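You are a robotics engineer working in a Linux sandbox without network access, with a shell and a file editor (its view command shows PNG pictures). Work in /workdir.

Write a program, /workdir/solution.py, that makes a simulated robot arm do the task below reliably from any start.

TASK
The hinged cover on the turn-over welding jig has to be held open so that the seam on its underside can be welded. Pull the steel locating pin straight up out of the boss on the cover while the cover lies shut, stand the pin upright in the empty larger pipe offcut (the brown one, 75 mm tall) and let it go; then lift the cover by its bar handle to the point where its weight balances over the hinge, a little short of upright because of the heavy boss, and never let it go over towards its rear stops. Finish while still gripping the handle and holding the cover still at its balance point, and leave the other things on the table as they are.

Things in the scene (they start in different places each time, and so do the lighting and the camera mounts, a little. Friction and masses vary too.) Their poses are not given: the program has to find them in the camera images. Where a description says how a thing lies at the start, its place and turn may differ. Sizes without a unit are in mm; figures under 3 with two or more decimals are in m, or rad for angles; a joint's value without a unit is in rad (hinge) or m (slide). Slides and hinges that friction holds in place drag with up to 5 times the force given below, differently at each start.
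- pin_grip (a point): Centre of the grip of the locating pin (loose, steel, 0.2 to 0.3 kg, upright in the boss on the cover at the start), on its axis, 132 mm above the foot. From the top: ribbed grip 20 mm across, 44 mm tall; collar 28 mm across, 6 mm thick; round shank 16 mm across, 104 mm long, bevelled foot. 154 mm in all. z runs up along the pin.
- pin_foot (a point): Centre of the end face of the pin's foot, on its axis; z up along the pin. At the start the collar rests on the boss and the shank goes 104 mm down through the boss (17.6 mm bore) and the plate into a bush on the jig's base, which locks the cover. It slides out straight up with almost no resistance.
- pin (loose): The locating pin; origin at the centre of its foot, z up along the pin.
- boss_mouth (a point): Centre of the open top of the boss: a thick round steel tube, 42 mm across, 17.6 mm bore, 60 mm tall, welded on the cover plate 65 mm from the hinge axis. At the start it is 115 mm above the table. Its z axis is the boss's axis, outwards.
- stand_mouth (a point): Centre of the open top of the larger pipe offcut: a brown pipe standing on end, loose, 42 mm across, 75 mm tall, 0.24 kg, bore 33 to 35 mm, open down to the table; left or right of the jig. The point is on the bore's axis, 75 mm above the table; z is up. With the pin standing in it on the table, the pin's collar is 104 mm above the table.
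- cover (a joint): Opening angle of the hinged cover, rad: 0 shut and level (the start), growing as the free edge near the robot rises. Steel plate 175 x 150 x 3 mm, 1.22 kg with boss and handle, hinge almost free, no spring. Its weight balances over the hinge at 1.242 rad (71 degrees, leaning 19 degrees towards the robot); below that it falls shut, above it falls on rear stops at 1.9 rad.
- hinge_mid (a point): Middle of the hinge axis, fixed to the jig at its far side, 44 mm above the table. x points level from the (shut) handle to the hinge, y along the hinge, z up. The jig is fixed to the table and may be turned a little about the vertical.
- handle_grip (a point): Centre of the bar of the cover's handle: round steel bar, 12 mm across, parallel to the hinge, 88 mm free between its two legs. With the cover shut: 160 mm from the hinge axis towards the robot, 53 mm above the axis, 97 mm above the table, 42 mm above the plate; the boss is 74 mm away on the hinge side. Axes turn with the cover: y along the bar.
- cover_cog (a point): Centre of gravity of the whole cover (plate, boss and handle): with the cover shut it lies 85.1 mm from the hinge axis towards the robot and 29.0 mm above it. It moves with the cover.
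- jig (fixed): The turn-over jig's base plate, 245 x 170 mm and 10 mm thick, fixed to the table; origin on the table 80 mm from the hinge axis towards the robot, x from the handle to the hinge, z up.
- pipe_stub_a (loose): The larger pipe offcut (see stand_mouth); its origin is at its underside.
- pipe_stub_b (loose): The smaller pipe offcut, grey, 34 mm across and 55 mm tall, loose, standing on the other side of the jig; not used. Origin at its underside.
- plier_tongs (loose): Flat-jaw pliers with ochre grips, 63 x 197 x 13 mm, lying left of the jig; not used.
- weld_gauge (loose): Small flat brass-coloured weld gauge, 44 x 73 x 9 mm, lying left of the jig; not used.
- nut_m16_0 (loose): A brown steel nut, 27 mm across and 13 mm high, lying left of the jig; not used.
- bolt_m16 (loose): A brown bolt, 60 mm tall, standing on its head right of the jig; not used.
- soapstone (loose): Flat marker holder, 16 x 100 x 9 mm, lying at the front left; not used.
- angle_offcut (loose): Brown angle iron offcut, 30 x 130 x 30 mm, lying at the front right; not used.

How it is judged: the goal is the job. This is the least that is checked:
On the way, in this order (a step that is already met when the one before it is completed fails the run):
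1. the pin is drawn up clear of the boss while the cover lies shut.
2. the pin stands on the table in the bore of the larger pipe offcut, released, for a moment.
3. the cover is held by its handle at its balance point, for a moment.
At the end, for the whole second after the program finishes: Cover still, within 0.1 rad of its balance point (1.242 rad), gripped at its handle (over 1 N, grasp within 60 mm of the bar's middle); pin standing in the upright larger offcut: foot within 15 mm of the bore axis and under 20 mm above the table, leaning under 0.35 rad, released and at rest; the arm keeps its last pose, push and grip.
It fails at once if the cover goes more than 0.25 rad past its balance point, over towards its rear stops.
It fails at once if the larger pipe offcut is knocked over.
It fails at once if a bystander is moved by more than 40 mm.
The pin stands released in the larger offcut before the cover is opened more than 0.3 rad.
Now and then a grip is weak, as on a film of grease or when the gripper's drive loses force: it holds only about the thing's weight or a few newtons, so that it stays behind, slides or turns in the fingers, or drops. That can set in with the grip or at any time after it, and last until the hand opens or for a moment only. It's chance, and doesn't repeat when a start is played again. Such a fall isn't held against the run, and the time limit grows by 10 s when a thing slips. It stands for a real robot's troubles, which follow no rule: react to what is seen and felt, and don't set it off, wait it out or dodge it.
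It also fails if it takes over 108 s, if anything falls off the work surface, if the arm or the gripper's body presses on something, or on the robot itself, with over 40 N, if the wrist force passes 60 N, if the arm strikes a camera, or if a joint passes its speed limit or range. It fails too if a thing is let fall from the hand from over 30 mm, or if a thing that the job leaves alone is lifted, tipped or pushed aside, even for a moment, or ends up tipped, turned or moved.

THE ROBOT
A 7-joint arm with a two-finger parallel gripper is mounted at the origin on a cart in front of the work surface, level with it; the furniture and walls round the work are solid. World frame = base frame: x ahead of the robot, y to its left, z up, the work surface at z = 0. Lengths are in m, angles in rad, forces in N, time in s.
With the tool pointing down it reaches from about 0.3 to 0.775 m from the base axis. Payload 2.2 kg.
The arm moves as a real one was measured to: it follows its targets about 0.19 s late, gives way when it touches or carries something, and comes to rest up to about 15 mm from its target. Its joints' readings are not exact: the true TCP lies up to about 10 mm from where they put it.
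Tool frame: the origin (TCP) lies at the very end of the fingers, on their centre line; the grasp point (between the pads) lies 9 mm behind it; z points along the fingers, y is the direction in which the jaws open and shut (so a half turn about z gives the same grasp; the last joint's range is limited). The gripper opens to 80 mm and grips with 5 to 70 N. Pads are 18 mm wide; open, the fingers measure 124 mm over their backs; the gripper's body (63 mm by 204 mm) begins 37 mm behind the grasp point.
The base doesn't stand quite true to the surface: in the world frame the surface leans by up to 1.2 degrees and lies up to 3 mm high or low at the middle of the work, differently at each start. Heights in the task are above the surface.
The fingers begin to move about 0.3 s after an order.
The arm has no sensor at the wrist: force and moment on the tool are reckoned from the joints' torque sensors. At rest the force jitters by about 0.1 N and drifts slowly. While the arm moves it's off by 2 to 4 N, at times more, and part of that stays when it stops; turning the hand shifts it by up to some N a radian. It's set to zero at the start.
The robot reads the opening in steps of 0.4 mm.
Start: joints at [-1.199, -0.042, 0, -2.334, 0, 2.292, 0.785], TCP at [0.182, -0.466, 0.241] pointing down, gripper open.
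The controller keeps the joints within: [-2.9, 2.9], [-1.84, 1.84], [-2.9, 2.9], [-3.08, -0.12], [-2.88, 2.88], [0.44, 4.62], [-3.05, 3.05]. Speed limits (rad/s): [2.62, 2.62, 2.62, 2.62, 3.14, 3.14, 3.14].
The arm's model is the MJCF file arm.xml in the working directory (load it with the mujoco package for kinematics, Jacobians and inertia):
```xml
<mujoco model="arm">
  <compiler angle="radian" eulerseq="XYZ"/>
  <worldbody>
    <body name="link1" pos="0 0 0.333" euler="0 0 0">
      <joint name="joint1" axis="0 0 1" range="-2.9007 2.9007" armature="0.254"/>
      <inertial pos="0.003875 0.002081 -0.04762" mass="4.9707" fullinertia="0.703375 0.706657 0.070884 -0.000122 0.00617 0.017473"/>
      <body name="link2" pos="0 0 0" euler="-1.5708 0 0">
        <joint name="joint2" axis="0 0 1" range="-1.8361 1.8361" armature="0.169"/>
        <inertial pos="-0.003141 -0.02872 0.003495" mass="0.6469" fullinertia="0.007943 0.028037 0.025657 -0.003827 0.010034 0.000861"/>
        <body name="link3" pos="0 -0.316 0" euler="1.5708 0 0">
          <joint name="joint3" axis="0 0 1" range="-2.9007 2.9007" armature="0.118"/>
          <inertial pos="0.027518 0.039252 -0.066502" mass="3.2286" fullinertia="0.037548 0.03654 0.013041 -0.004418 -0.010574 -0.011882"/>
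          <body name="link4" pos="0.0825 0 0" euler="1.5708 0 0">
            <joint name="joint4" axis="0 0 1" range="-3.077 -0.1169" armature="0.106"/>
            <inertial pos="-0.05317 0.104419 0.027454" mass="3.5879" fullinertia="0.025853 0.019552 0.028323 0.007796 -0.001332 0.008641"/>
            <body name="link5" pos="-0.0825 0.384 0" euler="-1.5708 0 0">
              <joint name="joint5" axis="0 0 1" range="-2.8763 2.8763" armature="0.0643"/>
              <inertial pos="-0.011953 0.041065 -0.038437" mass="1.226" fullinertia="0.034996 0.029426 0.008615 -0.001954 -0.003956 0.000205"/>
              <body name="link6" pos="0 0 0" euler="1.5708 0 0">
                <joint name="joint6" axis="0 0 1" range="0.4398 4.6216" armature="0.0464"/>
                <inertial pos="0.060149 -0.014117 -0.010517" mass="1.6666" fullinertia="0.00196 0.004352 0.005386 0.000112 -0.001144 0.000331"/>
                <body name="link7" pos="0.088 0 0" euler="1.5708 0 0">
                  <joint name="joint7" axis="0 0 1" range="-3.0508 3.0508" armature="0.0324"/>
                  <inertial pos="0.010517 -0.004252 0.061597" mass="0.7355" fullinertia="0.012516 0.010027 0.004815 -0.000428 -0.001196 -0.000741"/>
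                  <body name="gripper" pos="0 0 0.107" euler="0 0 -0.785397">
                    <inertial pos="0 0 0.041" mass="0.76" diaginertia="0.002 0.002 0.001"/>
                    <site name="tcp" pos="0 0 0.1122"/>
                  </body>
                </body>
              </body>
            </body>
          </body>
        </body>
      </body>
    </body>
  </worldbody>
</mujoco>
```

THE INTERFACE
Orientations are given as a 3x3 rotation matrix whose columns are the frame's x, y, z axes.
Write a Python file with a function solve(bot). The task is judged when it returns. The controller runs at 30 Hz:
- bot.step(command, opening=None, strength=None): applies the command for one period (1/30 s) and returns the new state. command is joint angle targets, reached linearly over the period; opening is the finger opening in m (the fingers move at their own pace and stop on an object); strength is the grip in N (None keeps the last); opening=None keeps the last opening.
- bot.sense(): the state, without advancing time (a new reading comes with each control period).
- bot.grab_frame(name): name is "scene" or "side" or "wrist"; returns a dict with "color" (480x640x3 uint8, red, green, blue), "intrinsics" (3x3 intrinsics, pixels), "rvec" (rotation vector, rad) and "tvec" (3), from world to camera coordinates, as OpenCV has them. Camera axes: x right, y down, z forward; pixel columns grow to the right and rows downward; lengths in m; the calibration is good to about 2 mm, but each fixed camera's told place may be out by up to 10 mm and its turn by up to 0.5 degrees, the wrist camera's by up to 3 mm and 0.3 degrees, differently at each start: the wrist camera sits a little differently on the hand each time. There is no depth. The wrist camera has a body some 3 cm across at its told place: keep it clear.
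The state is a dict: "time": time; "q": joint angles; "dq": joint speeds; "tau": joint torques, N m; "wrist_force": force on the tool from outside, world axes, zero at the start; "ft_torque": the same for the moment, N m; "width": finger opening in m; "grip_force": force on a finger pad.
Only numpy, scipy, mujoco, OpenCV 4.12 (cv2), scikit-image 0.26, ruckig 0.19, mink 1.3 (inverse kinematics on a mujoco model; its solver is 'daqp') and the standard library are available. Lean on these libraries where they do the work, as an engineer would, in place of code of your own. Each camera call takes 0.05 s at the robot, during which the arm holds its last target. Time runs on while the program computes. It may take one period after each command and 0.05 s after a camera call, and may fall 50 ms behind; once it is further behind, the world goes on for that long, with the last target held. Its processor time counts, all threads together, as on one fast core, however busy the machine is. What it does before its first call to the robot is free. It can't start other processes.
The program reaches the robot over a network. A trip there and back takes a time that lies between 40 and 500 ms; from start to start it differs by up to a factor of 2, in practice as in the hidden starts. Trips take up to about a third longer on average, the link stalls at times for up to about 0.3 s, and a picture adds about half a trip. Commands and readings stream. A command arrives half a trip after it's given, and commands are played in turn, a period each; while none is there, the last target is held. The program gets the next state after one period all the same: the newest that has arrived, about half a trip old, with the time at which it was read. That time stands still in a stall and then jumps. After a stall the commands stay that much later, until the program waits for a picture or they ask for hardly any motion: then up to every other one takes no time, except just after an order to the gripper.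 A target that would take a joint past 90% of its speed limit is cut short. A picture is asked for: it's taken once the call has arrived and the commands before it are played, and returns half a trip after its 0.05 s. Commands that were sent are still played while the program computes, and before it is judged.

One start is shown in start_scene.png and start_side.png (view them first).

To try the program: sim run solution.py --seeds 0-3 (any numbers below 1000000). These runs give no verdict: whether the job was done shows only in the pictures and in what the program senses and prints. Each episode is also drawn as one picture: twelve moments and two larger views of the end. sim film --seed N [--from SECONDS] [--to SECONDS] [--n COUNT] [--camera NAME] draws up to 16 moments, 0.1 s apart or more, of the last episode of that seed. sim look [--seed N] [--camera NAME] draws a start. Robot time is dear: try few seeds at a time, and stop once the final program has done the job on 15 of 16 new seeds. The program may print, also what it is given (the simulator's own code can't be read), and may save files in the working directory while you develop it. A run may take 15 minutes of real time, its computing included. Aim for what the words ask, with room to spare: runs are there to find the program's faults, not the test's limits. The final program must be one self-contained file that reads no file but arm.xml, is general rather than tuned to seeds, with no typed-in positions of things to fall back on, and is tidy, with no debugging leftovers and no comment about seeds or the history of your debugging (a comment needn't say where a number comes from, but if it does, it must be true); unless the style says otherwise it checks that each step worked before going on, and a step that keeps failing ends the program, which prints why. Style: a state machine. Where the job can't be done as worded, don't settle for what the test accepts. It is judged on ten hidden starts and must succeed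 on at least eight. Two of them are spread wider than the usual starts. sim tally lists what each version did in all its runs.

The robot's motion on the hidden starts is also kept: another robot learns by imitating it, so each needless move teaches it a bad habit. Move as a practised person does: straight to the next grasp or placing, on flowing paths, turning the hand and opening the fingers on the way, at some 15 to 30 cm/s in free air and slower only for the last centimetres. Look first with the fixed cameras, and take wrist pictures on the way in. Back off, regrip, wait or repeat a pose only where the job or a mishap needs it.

View /workdir/start_scene.png

View /workdir/start_side.png

```bash
cd /workdir; ls -la; sim --help; sim run --help; sim look --help; sim film --help; nproc; python -V
```

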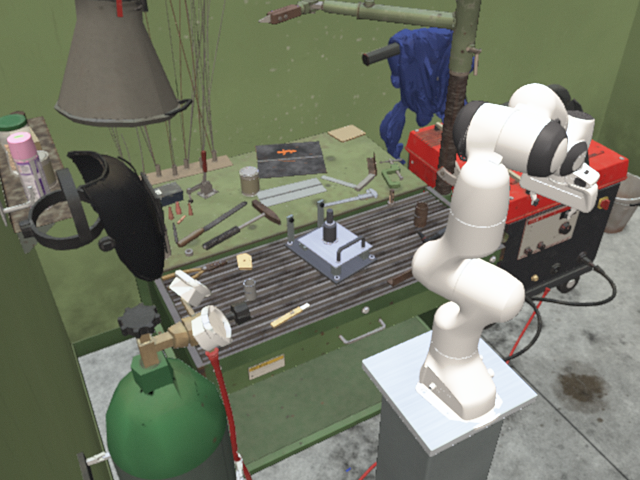

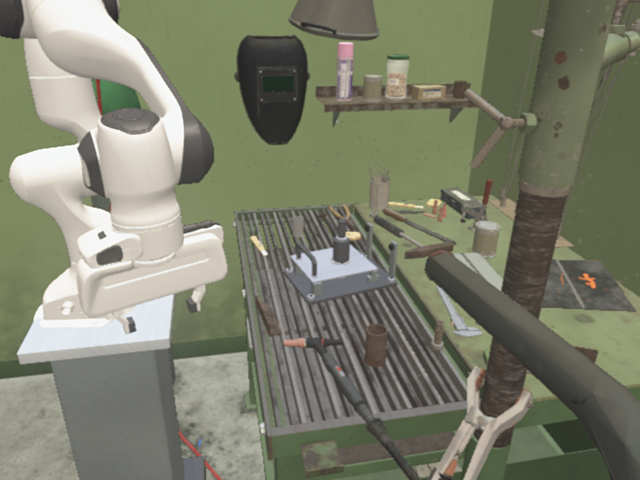

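```text
total 848
drwxr-xr-x  3 agent agent   4096 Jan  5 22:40 .
drwxr-xr-x 23 root  root    4096 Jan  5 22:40 ..
-rw-r--r--  1 agent agent   2539 Jan  1  1970 arm.xml
drwxr-xr-x  2 agent agent   4096 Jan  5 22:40 pics
-rw-r--r--  1 agent agent 461946 Jan  1  1970 start_scene.png
-rw-r--r--  1 agent agent 388665 Jan  1  1970 start_side.png
usage: sim [-h] {run,look,film,tally} ...

positional arguments:
  {run,look,film,tally}

options:
  -h, --help            show this help message and exit
usage: sim run [-h] [--seeds SEEDS] [--film] program

positional arguments:
  program

options:
  -h, --help     show this help message and exit
  --seeds SEEDS
  --film
usage: sim look [-h] [--seed SEED] [--camera CAMERA]

options:
  -h, --help       show this help message and exit
  --seed SEED
  --camera CAMERA
usage: sim film [-h] [--seed SEED] [--from START] [--to STOP] [--n N]
                [--camera CAMERA]

options:
  -h, --help       show this help message and exit
  --seed SEED
  --from START
  --to STOP
  --n N
  --camera CAMERA
4
Python 3.13.15
```

```bash
cd /workdir; mkdir -p data; cat > probe0.py <<'E'
import numpy as np, pickle, cv2, time, os
def solve(bot):
    s=bot.sense(); print(s)
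    fr={}
    for n in ("scene","side","wrist"):
        f=bot.grab_frame(n); fr[n]=f
        R=cv2.Rodrigues(np.array(f['rvec']))[0]
        print(n,bot.sense()['time'],f['intrinsics'],-R.T@f['tvec'],R.T, f.keys())
    k=len(os.listdir('data'))
    pickle.dump((s,fr),open(f'data/p0_{k}_{os.getpid()}.pkl','wb'))
E
sim run probe0.py --seeds 0; ls data pics; for s in 1 2 3; do sim look --seed $s; done
```

```text
seed 0: ran (2.25 s)
  peaks (forces smoothed over 0.04 s; joint_speed as a share of its limit): {'wrist_N': 0.06, 'joint_speed': 0.0}
  printed:
    {'time': 0.0, 'q': array([-1.19910228e+00, -4.17925933e-02,  1.04208082e-04, -2.33740358e+00,
           -3.69627907e-08,  2.29248252e+00,  7.85404073e-01]), 'dq': array([-0.0023297 , -0.00115591, -0.00210032, -0.0003996 ,  0.00102572,
            0.00368353,  0.00049804]), 'tau': array([ -0.10849513, -26.83832776,  -0.14505608,  21.295571  ,
             0.47392502,   2.42494744,   0.0434123 ]), 'wrist_force': array([0., 0., 0.]), 'ft_torque': array([-0.00184689, -0.00119464, -0.00277802]), 'grip_force': 0.0, 'width': 0.08034}
    scene 0.2333 [[614.41377566   0.         324.95900049]
     [  0.         614.41377566 237.04721231]
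     [  0.           0.           1.        ]] [-0.73024596  0.72478571  1.21618326] [[-0.50619782 -0.52029466  0.68779157]
     [-0.86175845  0.33632485 -0.37981307]
     [-0.03370668 -0.78497074 -0.61861522]] dict_keys(['color', 'intrinsics', 'rvec', 'tvec'])
    side 0.55 [[527.10823951   0.         319.73169466]
     [  0.         527.10823951 235.58786885]
     [  0.           0.           1.        ]] [ 0.26075953 -1.1217076   0.63278603] [[ 0.97178218 -0.11815778  0.20415224]
     [-0.23424421 -0.38165899  0.89412866]
     [-0.02773172 -0.91671978 -0.39856718]] dict_keys(['color', 'intrinsics', 'rvec', 'tvec'])
    wrist 0.8583 [[519.68943592   0.         323.94783915]
     [  0.         519.68943592 243.08061108]
     [  0.           0.           1.        ]] [ 0.18646769 -0.54432978  0.33159154] [[-9.31375285e-01 -3.40535473e-01 -1.28746537e-01]
     [-3.64060515e-01  8.71331082e-01  3.29001653e-01]
     [ 1.44125308e-04  3.53295539e-01 -9.35511754e-01]] dict_keys(['color', 'intrinsics', 'rvec', 'tvec'])
1 run
data:
p0_0_907.pkl

pics:
picture: /workdir/pics/look_1.png
picture: /workdir/pics/look_2.png
picture: /workdir/pics/look_3.png
```

View /workdir/pics/look_1.png

View /workdir/pics/look_2.png

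View /workdir/pics/look_3.png

```bash
cd /workdir; ls -la . data pics; sim tally
```

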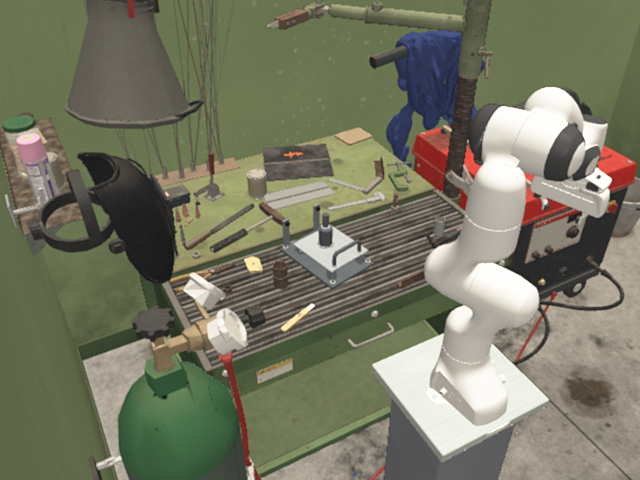

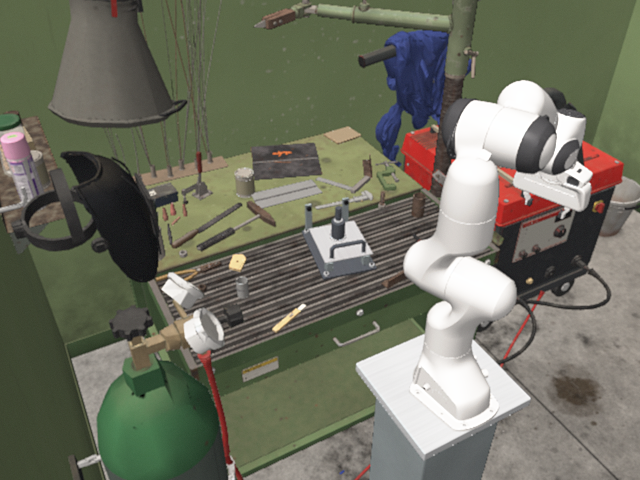

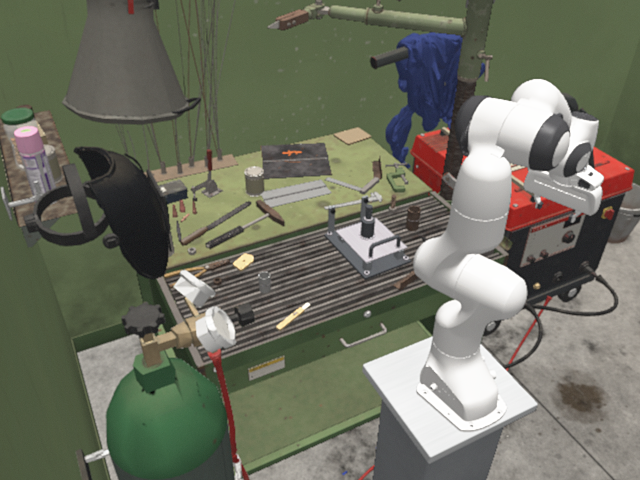

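```text
.:
total 856
drwxr-xr-x  4 agent agent   4096 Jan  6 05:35 .
drwxr-xr-x 23 root  root    4096 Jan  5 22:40 ..
-rw-r--r--  1 agent agent   2539 Jan  1  1970 arm.xml
drwxr-xr-x  2 agent agent   4096 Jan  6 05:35 data
drwxr-xr-x  2 agent agent   4096 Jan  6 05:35 pics
-rw-r--r--  1 agent agent    400 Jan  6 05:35 probe0.py
-rw-r--r--  1 agent agent 461946 Jan  1  1970 start_scene.png
-rw-r--r--  1 agent agent 388665 Jan  1  1970 start_side.png

data:
total 2712
drwxr-xr-x 2 agent agent    4096 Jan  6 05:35 .
drwxr-xr-x 4 agent agent    4096 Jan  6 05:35 ..
-rw-r--r-- 1 agent agent 2766292 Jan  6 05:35 p0_0_907.pkl

pics:
total 1372
drwxr-xr-x 2 agent agent   4096 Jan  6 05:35 .
drwxr-xr-x 4 agent agent   4096 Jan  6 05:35 ..
-rw-r--r-- 1 agent agent 461160 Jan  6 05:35 look_1.png
-rw-r--r-- 1 agent agent 462957 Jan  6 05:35 look_2.png
-rw-r--r-- 1 agent agent 464691 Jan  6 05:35 look_3.png
version 1, probe0.py: 1 runs, on seeds 0; peak wrist force 0 N, highest fall 0 mm, largest shift of a thing to be left alone 0 mm
The program as it stands hasn't run.
```

```bash
cd /workdir; cat > t0.py <<'E'
import pickle,cv2,numpy as np
s,fr=pickle.load(open('data/p0_0_907.pkl','rb'))
a=cv2.resize(fr['scene']['color'][185:295,270:450],None,fx=6,fy=6,interpolation=cv2.INTER_CUBIC)
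b=cv2.resize(fr['side']['color'][210:380,250:430],None,fx=6,fy=6,interpolation=cv2.INTER_CUBIC)
cv2.imwrite('pics/z.png',np.vstack([a,b])[...,::-1])
def hit(f,u,v,z):
    R=cv2.Rodrigues(np.array(f['rvec']))[0];c=-R.T@f['tvec'];d=R.T@np.linalg.solve(f['intrinsics'],[u,v,1]);return (c+d*(z-c[2])/d[2]).round(3)
print(hit(fr['scene'],330,211,.165),hit(fr['side'],342,221,.165))
print(hit(fr['scene'],422,205,.075),hit(fr['side'],377,330,.075))
for p in [(236,212),(268,428),(470,405),(355,205)]: print(hit(fr['side'],*p,0))
E
python t0.py
```

View /workdir/pics/z.png

```text
[0.536 0.005 0.165] [ 0.571 -0.004  0.165]
[ 0.513 -0.319  0.075] [ 0.545 -0.333  0.075]
[0.359 0.578 0.   ]
[ 0.318 -0.448  0.   ]
[ 0.661 -0.486  0.   ]
[0.764 0.52  0.   ]
```

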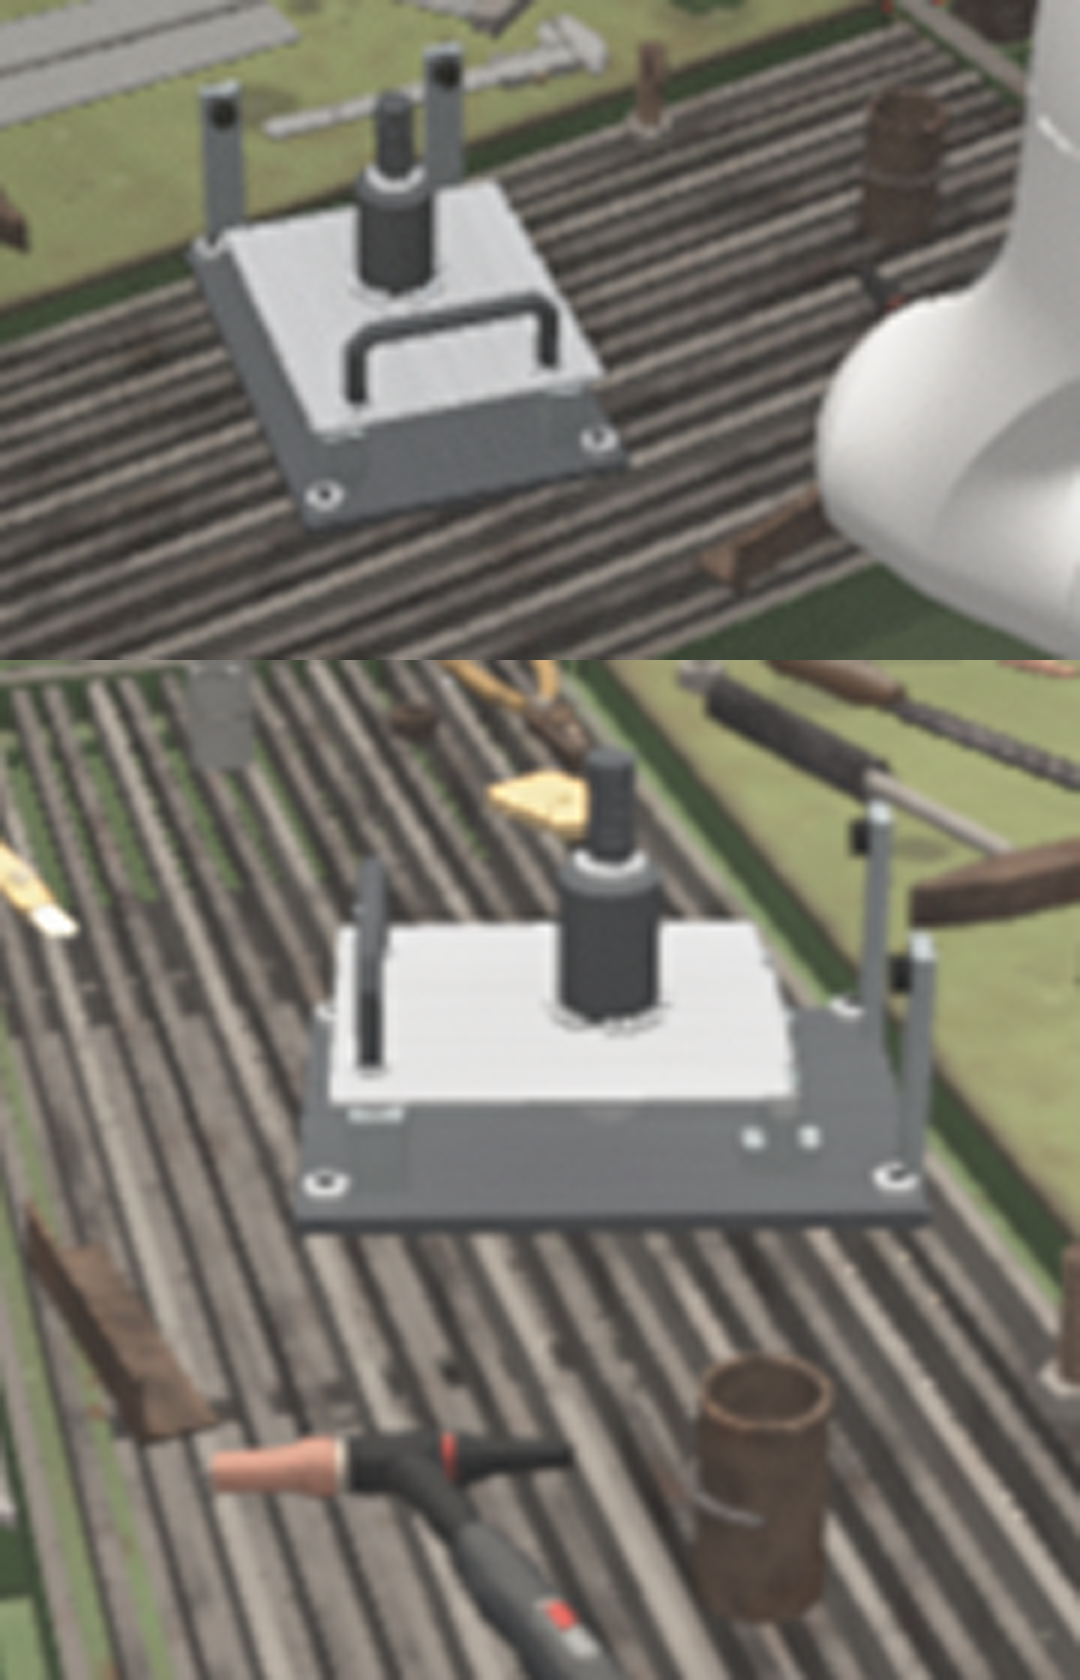

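```bash
cd /workdir; cat > probe1.py <<'E'
import numpy as np, pickle, cv2, os, mujoco, mink
from scipy.spatial.transform import Rotation as Rot, Slerp
M=mujoco.MjModel.from_xml_path('arm.xml')
cfg=mink.Configuration(M)
task=mink.FrameTask('tcp','site',1.0,0.5); post=mink.PostureTask(M,np.array([0,0,.02,0,0,0,0])+1e-4)
def fk(q):
    cfg.update(q); T=cfg.get_transform_frame_to_world('tcp','site'); return T.translation().copy(),T.rotation().as_matrix()
def ik(q,p,R):
    cfg.update(q); task.set_target(mink.SE3.from_rotation_and_translation(mink.SO3.from_matrix(R),p))
    for _ in range(3): cfg.integrate_inplace(mink.solve_ik(cfg,[task,post],1.0,'daqp',1e-6,limits=[]),1.0)
    return cfg.q.copy()
def down(y): return Rot.from_euler('z',y).as_matrix()@np.diag([1.,-1,-1])
def solve(bot):
    s=bot.sense(); q=s['q'].copy(); post.set_target(q); log=[]; pics=[]
    p,R=fk(q)
    def step(**k):
        st=bot.step(q,**k); log.append((q.copy(),st))
    def go(p1,R1,T,hold=20):
        nonlocal p,R,q
        sl=Slerp([0,1],Rot.from_matrix([R,R1])); n=int(T*30); p1=np.array(p1)
        for i in range(1,n+1):
            u=i/n;u=u**3*(10-15*u+6*u*u); q=ik(q,p+(p1-p)*u,sl(u).as_matrix()); step()
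        p,R=p1,R1
        for i in range(hold): step()
    def pic():
        a=bot.sense(); f=bot.grab_frame('wrist'); pics.append((f,a,bot.sense(),len(log)))
    pic()
    go([.36,-.25,.33],down(-.9),1.6,0); pic()
    go([.55,0,.25],down(-.3),1.6,0); pic()
    go(p,R,.1,25); pic()
    go([.55,0,.20],down(-.3),1); pic()
    go([.55,0,.25],down(-1.57),1.6); pic()
    go([.53,-.31,.26],down(-.5),2); pic()
    step(opening=0.02,strength=30); go(p,R,.1,40); pic(); step(opening=0.05)
    go([.55,0,.25],down(1.3),2.4); pic()
    Rt=Rot.from_euler('z',-.27).as_matrix()@Rot.from_euler('y',-.7).as_matrix()@down(np.pi/2)
    go([.41,.04,.2],Rt,2); pic()
    pickle.dump((log,pics),open('data/p1.pkl','wb'))
E
sim run probe1.py --seeds 0
cat > t1.py <<'E'
from probe1 import *
log,pics=pickle.load(open('data/p1.pkl','rb'))
np.set_printoptions(precision=4,suppress=True,linewidth=170)
for f,a,b,k in pics:
    Rc=cv2.Rodrigues(np.array(f['rvec']))[0];c=-Rc.T@f['tvec']
    p,R=fk(b['q']); print(k,a['time'],b['time'],R.T@(c-p),Rot.from_matrix(R.T@Rc.T).as_rotvec(), p-fk(log[max(k-1,0)][0])[0],b['q']-log[max(k-1,0)][0],b['wrist_force'])
im=[p[0]['color'] for p in pics[1:]]
cv2.imwrite('pics/z.png',np.vstack([np.hstack(im[i:i+2]) for i in range(0,8,2)])[...,::-1])
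E
python t1.py; python -c "import matplotlib; print(matplotlib.__version__)"
```

View /workdir/pics/z.png

```text
seed 0: ran (22.52 s)
  peaks (forces smoothed over 0.04 s; joint_speed as a share of its limit): {'wrist_N': 1.25, 'joint_speed': 0.74}
seed 0 drawn, picture: /workdir/pics/film_2_0.png
1 run
0 0.0 0.2333 [ 0.0759  0.024  -0.092 ] [-0.2811 -0.2806  1.5517] [-0. -0. -0.] [-0.  0. -0.  0. -0.  0. -0.] [-0.0755 -0.1202 -0.0588]
48 1.8333 2.1583 [ 0.0763  0.027  -0.0911] [-0.2805 -0.2811  1.5554] [ 0.0008 -0.0002 -0.0083] [-0.0121  0.006   0.0138 -0.0182 -0.      0.0315 -0.009 ] [-3.7091  0.0869 -2.5321]
96 3.7583 4.0917 [ 0.0718  0.0285 -0.0936] [-0.28   -0.2819  1.5604] [-0.0085  0.002  -0.0047] [-0.01   -0.0091  0.0136 -0.0212  0.     -0.0041  0.0197] [-7.6631 -0.8024 -0.5679]
124 5.025 5.35 [ 0.0759  0.024  -0.092 ] [-0.2811 -0.2806  1.5517] [-0.0068  0.0017 -0.0036] [-0.01   -0.0073  0.013  -0.0165  0.     -0.0041  0.0158] [-7.7703 -1.51   -1.6288]
174 7.0167 7.35 [ 0.0759  0.024  -0.092 ] [-0.2811 -0.2806  1.5517] [-0.0032  0.0018 -0.0021] [-0.01    0.0035  0.0129  0.0038  0.     -0.0201  0.0158] [-7.6674 -0.199   0.4593]
242 9.6167 9.95 [ 0.0759  0.024  -0.092 ] [-0.2811 -0.2806  1.5516] [ 0.0002  0.0002 -0.0096] [-0.01    0.012   0.0104 -0.0124  0.      0.028  -0.0111] [ 2.2833 -1.3001 -1.5947]
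322 12.6 12.9417 [ 0.0759  0.024  -0.092 ] [-0.2811 -0.2806  1.5517] [-0.0028  0.0026 -0.004 ] [ 0.0071 -0.0128 -0.0056 -0.0322  0.      0.0318  0.0148] [-5.8059  0.9314 -0.3834]
366 14.4167 14.7333 [ 0.0759  0.024  -0.092 ] [-0.2811 -0.2806  1.5517] [-0.0028  0.0026 -0.004 ] [ 0.0071 -0.0128 -0.0056 -0.0322  0.      0.0318  0.0148] [-6.2056  0.7629 -0.3269]
459 17.825 18.1417 [ 0.0759  0.024  -0.092 ] [-0.2811 -0.2806  1.5517] [ 0.0012  0.0001 -0.0047] [-0.0086  0.0197  0.0087  0.0177  0.     -0.0186  0.0139] [ -8.2871 -13.7058  -1.78  ]
539 20.8083 21.1333 [ 0.0759  0.024  -0.092 ] [-0.2811 -0.2806  1.5517] [-0.0003  0.0001 -0.0065] [-0.017   0.0251  0.0049  0.008   0.0208  0.0224 -0.0257] [ -4.1953 -12.8929  -3.6434]
Traceback (most recent call last):
  File "<string>", line 1, in <module>
    import matplotlib; print(matplotlib.__version__)
    ^^^^^^^^^^^^^^^^^
ModuleNotFoundError: No module named 'matplotlib'
```

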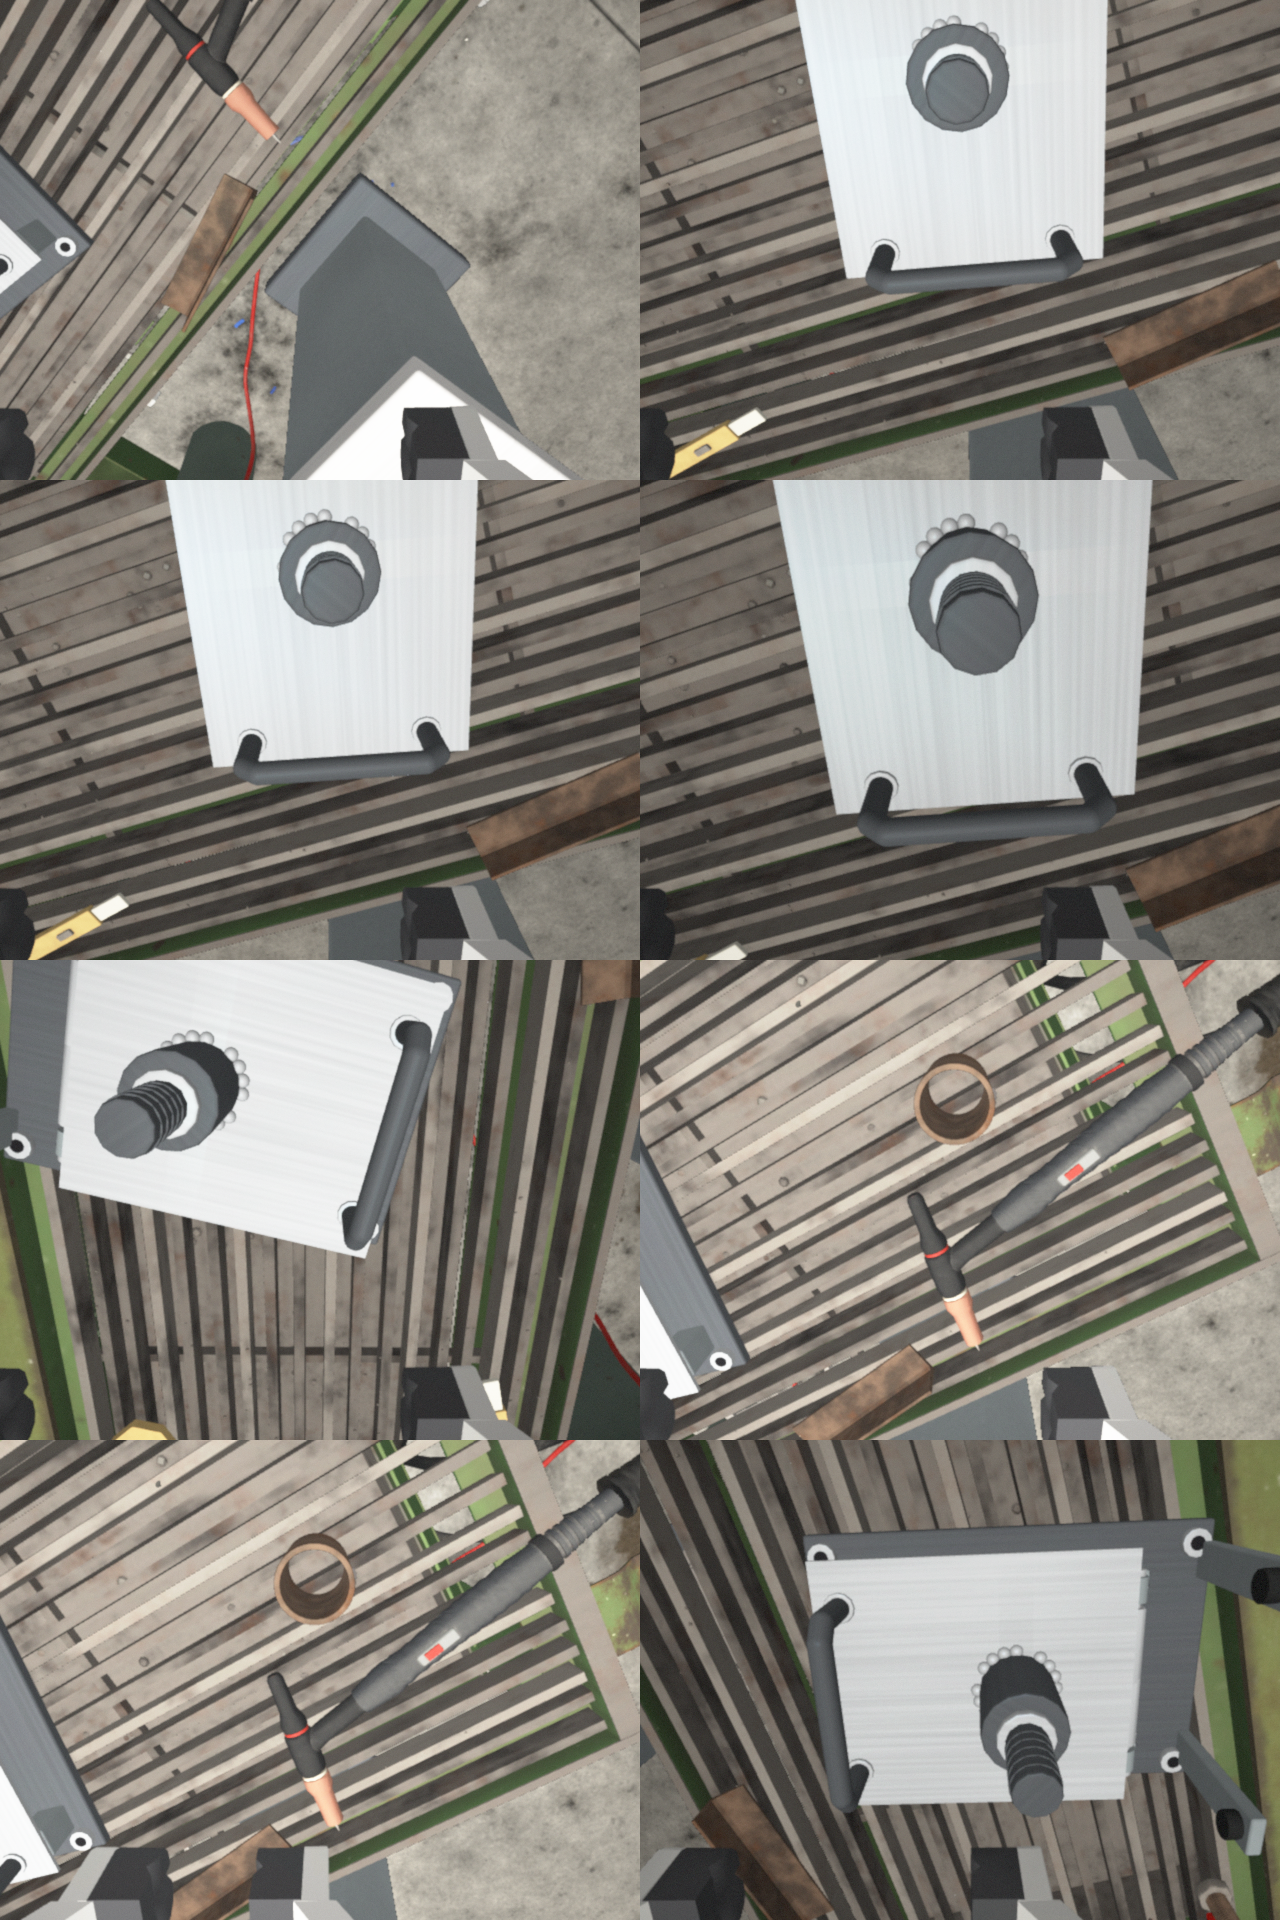

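```bash
cd /workdir; cat > plot.py <<'E'
import numpy as np,cv2
def plot(rows,fn='pics/z.png',W=1400,H=190):
    out=[]
    cols=[(200,0,0),(0,150,0),(0,0,220),(0,160,200),(160,0,160),(0,0,0),(120,120,120)]
    for name,curves in rows:
        im=np.full((H,W,3),255,np.uint8)
        t0=min(c[0].min() for c in curves);t1=max(c[0].max() for c in curves)
        lo=min(c[1].min() for c in curves);hi=max(c[1].max() for c in curves)+1e-9
        for s in range(int(t0)+1,int(t1)+1):
            x=int((s-t0)/(t1-t0)*W);cv2.line(im,(x,0),(x,H),(230,230,230));cv2.putText(im,str(s),(x,H-3),0,.35,(0,0,0))
        y=int(H-5-(0-lo)/(hi-lo)*(H-10));cv2.line(im,(0,y),(W,y),(200,200,200))
        for (t,v),c in zip(curves,cols):
            cv2.polylines(im,[np.c_[(t-t0)/(t1-t0)*W,H-5-(v-lo)/(hi-lo)*(H-10)].astype(np.int32)],False,c,1,cv2.LINE_AA)
        cv2.putText(im,f'{name} [{lo:.4g},{hi:.4g}]',(5,14),0,.5,(0,0,0));im[-1]=0;out.append(im)
    cv2.imwrite(fn,np.vstack(out))
E
cat > t2.py <<'E'
from probe1 import *
from plot import plot
log,pics=pickle.load(open('data/p1.pkl','rb'))
np.set_printoptions(precision=4,suppress=True,linewidth=170)
t=np.array([l[1]['time'] for l in log]);qc=np.array([l[0] for l in log]);q=np.array([l[1]['q'] for l in log]);dq=np.array([l[1]['dq'] for l in log])
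print(np.diff(t)[:130])
F=np.array([l[1]['wrist_force'] for l in log])
k=np.arange(len(t))/30
rows=[]
for j in range(7):
    rows.append((f'j{j+1}',[(t,np.interp(t-d,t,qc[:,j])-q[:,j]) for d in (.36,.42)]+[(t,dq[:,j]*.03)]))
rows.append(('F',[(t,F[:,i]) for i in range(3)]))
plot(rows)
def ray(f,u,v):
    R=cv2.Rodrigues(np.array(f['rvec']))[0];c=-R.T@f['tvec'];d=R.T@np.linalg.solve(f['intrinsics'],[u,v,1]);return c,d/np.linalg.norm(d)
def tri(*rs):
    A=sum(np.eye(3)-np.outer(d,d) for c,d in rs);b=sum((np.eye(3)-np.outer(d,d))@c for c,d in rs);p=np.linalg.solve(A,b);return p,[round(np.linalg.norm(np.cross(p-c,d)),4) for c,d in rs]
s,fr=pickle.load(open('data/p0_0_907.pkl','rb'))
print('ring',tri(ray(pics[1][0],196,50),ray(pics[6][0],297,293),ray(fr['side'],325,342)))
print('button',tri(ray(pics[6][0],434,213),ray(fr['side'],343,369)))
print('pin',tri(ray(pics[3][0],332,110),ray(pics[5][0],125,168),ray(pics[8][0],397,355)))
E
python t2.py
```

View /workdir/pics/z.png

```text
[0.     0.0666 0.0334 0.025  0.0333 0.0417 0.025  0.0333 0.0333 0.0417 0.0333 0.025  0.0417 0.025  0.0417 0.025  0.0333 0.0333 0.0417 0.0167 0.05   0.025  0.025  0.05
 0.025  0.0416 0.0334 0.025  0.0416 0.0334 0.0333 0.0333 0.0334 0.025  0.0416 0.0334 0.0333 0.0333 0.0334 0.025  0.0416 0.0334 0.0333 0.0333 0.0334 0.025  0.0416 0.3584
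 0.0333 0.0333 0.0334 0.025  0.0416 0.0334 0.0333 0.0333 0.0334 0.025  0.0416 0.0334 0.0333 0.0333 0.0334 0.0333 0.0333 0.0334 0.0166 0.05   0.025  0.0417 0.0333 0.0334
 0.0333 0.025  0.0417 0.0333 0.025  0.0417 0.025  0.0416 0.0334 0.025  0.0416 0.0334 0.025  0.0416 0.0334 0.025  0.0416 0.0334 0.025  0.0416 0.0334 0.0333 0.0333 0.3584
 0.0416 0.0334 0.0333 0.0333 0.0334 0.025  0.0416 0.0334 0.0333 0.0333 0.0334 0.0333 0.0333 0.0334 0.0333 0.025  0.0333 0.0417 0.0333 0.0334 0.025  0.0416 0.0334 0.0333
 0.0333 0.0334 0.0333 0.3583 0.025  0.0417 0.0333 0.0334 0.0333 0.0333]
ring (array([ 0.4576, -0.2736,  0.0258]), [np.float64(0.0015), np.float64(0.0015), np.float64(0.0011)])
button (array([ 0.4658, -0.3798,  0.0371]), [np.float64(0.0004), np.float64(0.0004)])
pin (array([ 0.5895, -0.0411,  0.1735]), [np.float64(0.0004), np.float64(0.0011), np.float64(0.001)])
```

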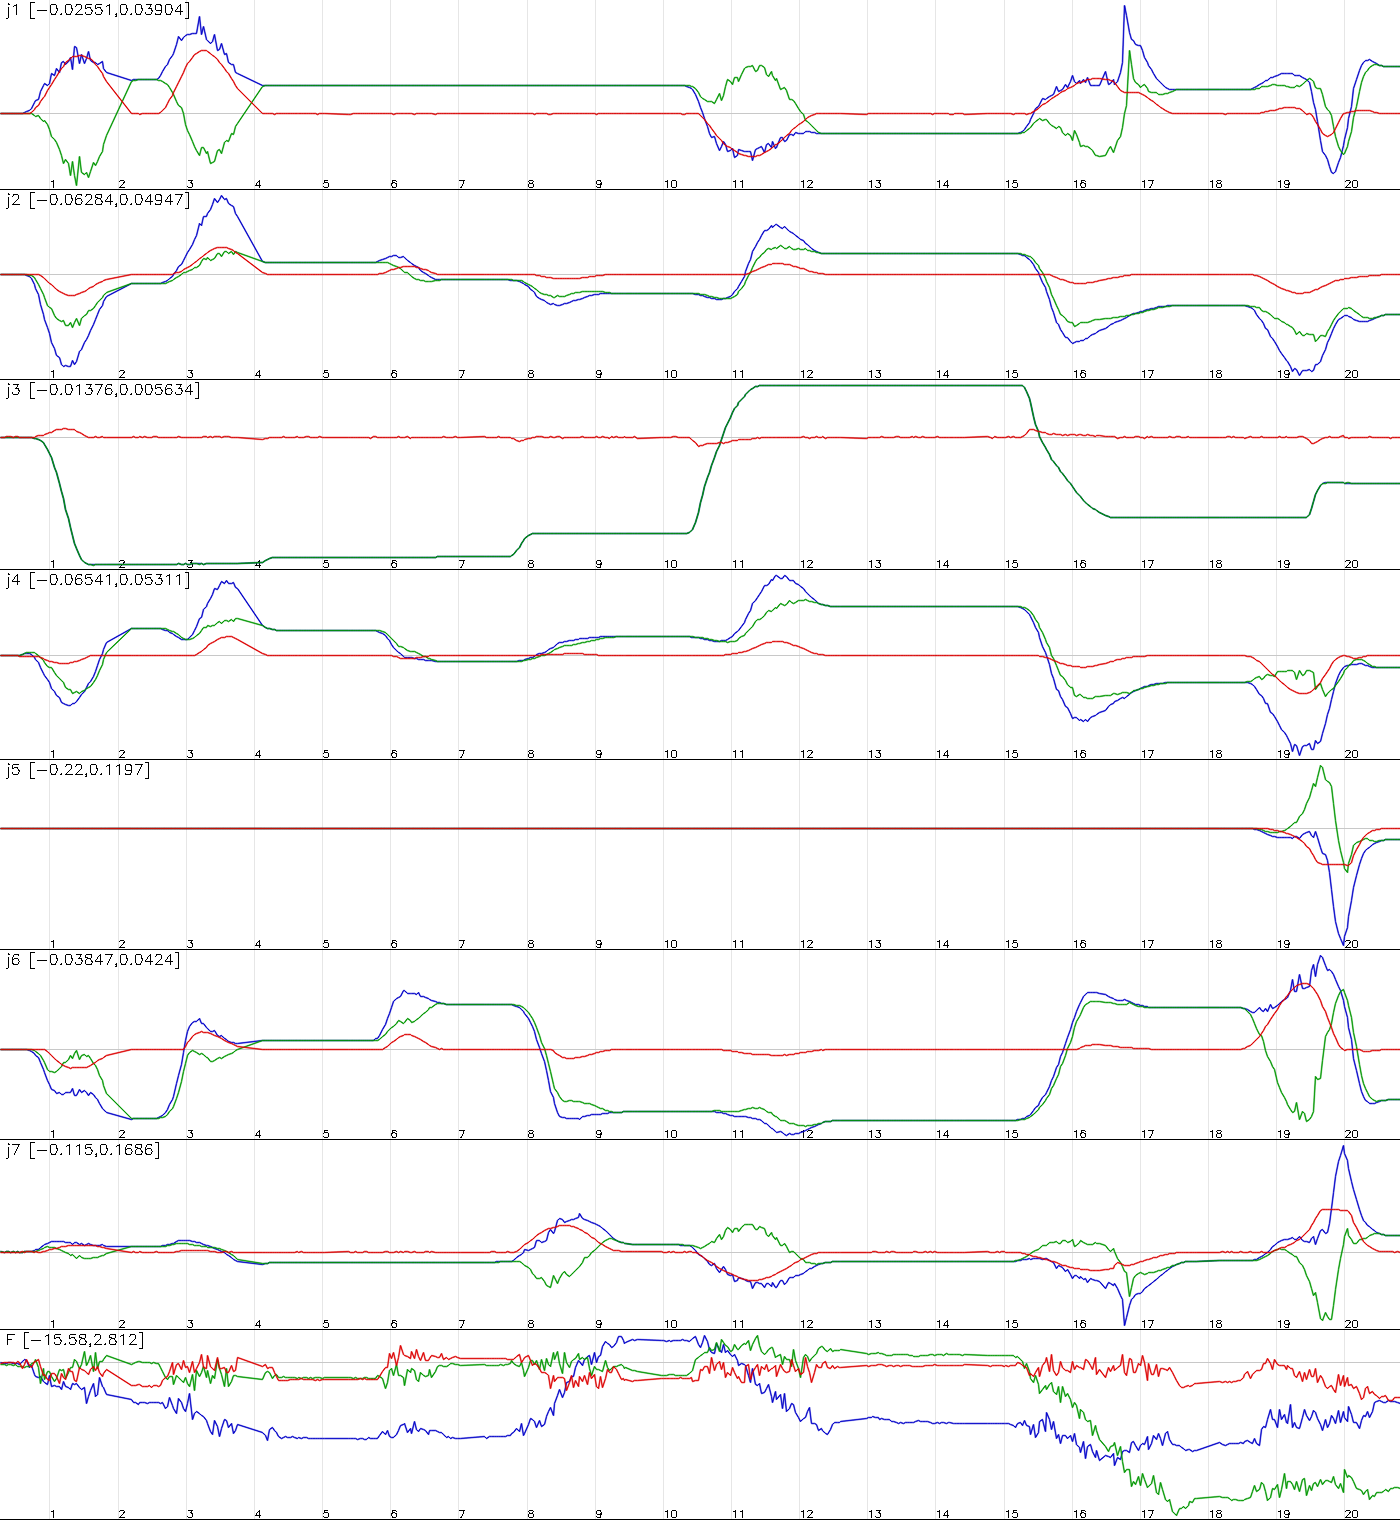

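```bash
cd /workdir; cat > t3.py <<'E'
from probe1 import *
from plot import plot
log,pics=pickle.load(open('data/p1.pkl','rb'))
t=np.array([l[1]['time'] for l in log]);qc=np.array([l[0] for l in log]);q=np.array([l[1]['q'] for l in log]);dq=np.array([l[1]['dq'] for l in log]);tau=np.array([l[1]['tau'] for l in log])
D=mujoco.MjData(M)
Kq=np.diag([40,30,50,25,35,25,10.]);Dq=np.diag([4,6,5,5,3,2,1.]);Kx=np.diag([750,750,750,15,15,15.]);Dx=np.diag([37,37,37,2,2,2.])
qd=np.array([np.interp(t-.25,t,qc[:,j]) for j in range(7)]).T
A=[];B=[];C=[]
for i in range(len(t)):
    D.qpos[:]=q[i];D.qvel[:]=dq[i];mujoco.mj_forward(M,D);J=np.zeros((6,7));mujoco.mj_jacBody(M,D,J[:3],J[3:],M.body('gripper').id)
    A.append(tau[i]-D.qfrc_bias);B.append((Kq+J.T@Kx@J)@(qd[i]-q[i])-(Dq+J.T@Dx@J)@dq[i])
    C.append((Kq+J.T@np.diag([400,400,400,15,15,15])@J)@(qd[i]-q[i])-(Dq+J.T@Dx@J)@dq[i])
A=np.array(A);B=np.array(B);C=np.array(C)
plot([(f'j{j+1}',[(t,A[:,j].clip(-4,4)),(t,B[:,j].clip(-4,4)),(t,C[:,j].clip(-4,4))]) for j in range(7)])
E
python t3.py
```

View /workdir/pics/z.png

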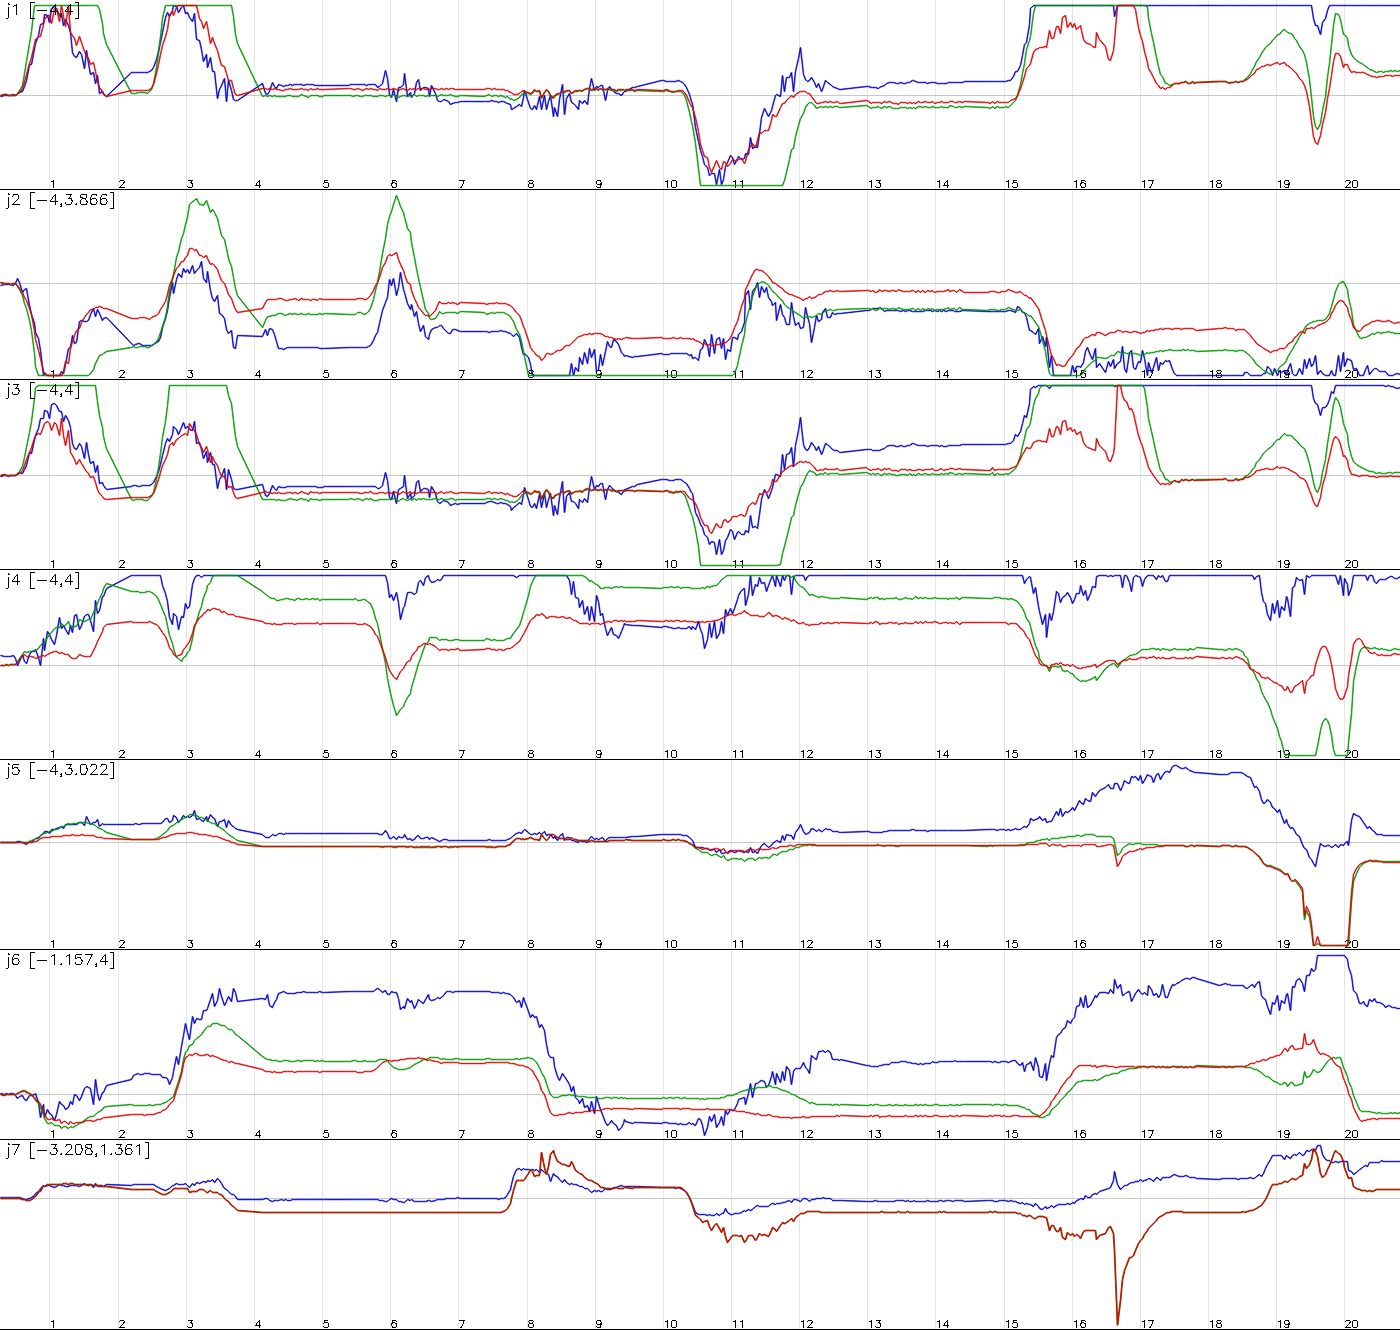

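```bash
cd /workdir; cat > probe0.py <<'E'
import pickle
def solve(bot):
    fr={n:bot.grab_frame(n) for n in ("scene","side")}
    k=int(fr['scene']['color'].sum())
    pickle.dump(fr,open(f'data/f_{k}.pkl','wb')); print('ID',k,bot.sense()['time'])
E
sim run probe0.py --seeds 1-10 | tee o.txt | grep ID
python - <<'E'
import re,os,pickle,cv2,numpy as np
for s,k in re.findall(r'seed (\d+): ran.*?ID (\d+)',open('o.txt').read(),re.S): os.rename(f'data/f_{k}.pkl',f'data/fix_{s}.pkl')
pickle.dump(pickle.load(open('data/p0_0_907.pkl','rb'))[1],open('data/fix_0.pkl','wb'))
r=[]
for s in range(1,11):
    f=pickle.load(open(f'data/fix_{s}.pkl','rb'));r.append(np.hstack([f['scene']['color'][150:390,140:500],f['side']['color'][190:430,210:510]]))
cv2.imwrite('pics/z.png',np.hstack([np.vstack(r[:5]),np.vstack(r[5:])])[...,::-1])
E
```

View /workdir/pics/z.png

```text
    ID 103683731 0.5583
    ID 98888696 0.7083
    ID 98399748 0.5833
    ID 95243719 0.6667
    ID 93707336 0.6583
    ID 97014521 0.8333
    ID 97996854 0.5333
    ID 87083265 0.725
    ID 97786562 0.5583
    ID 103525355 0.575
```

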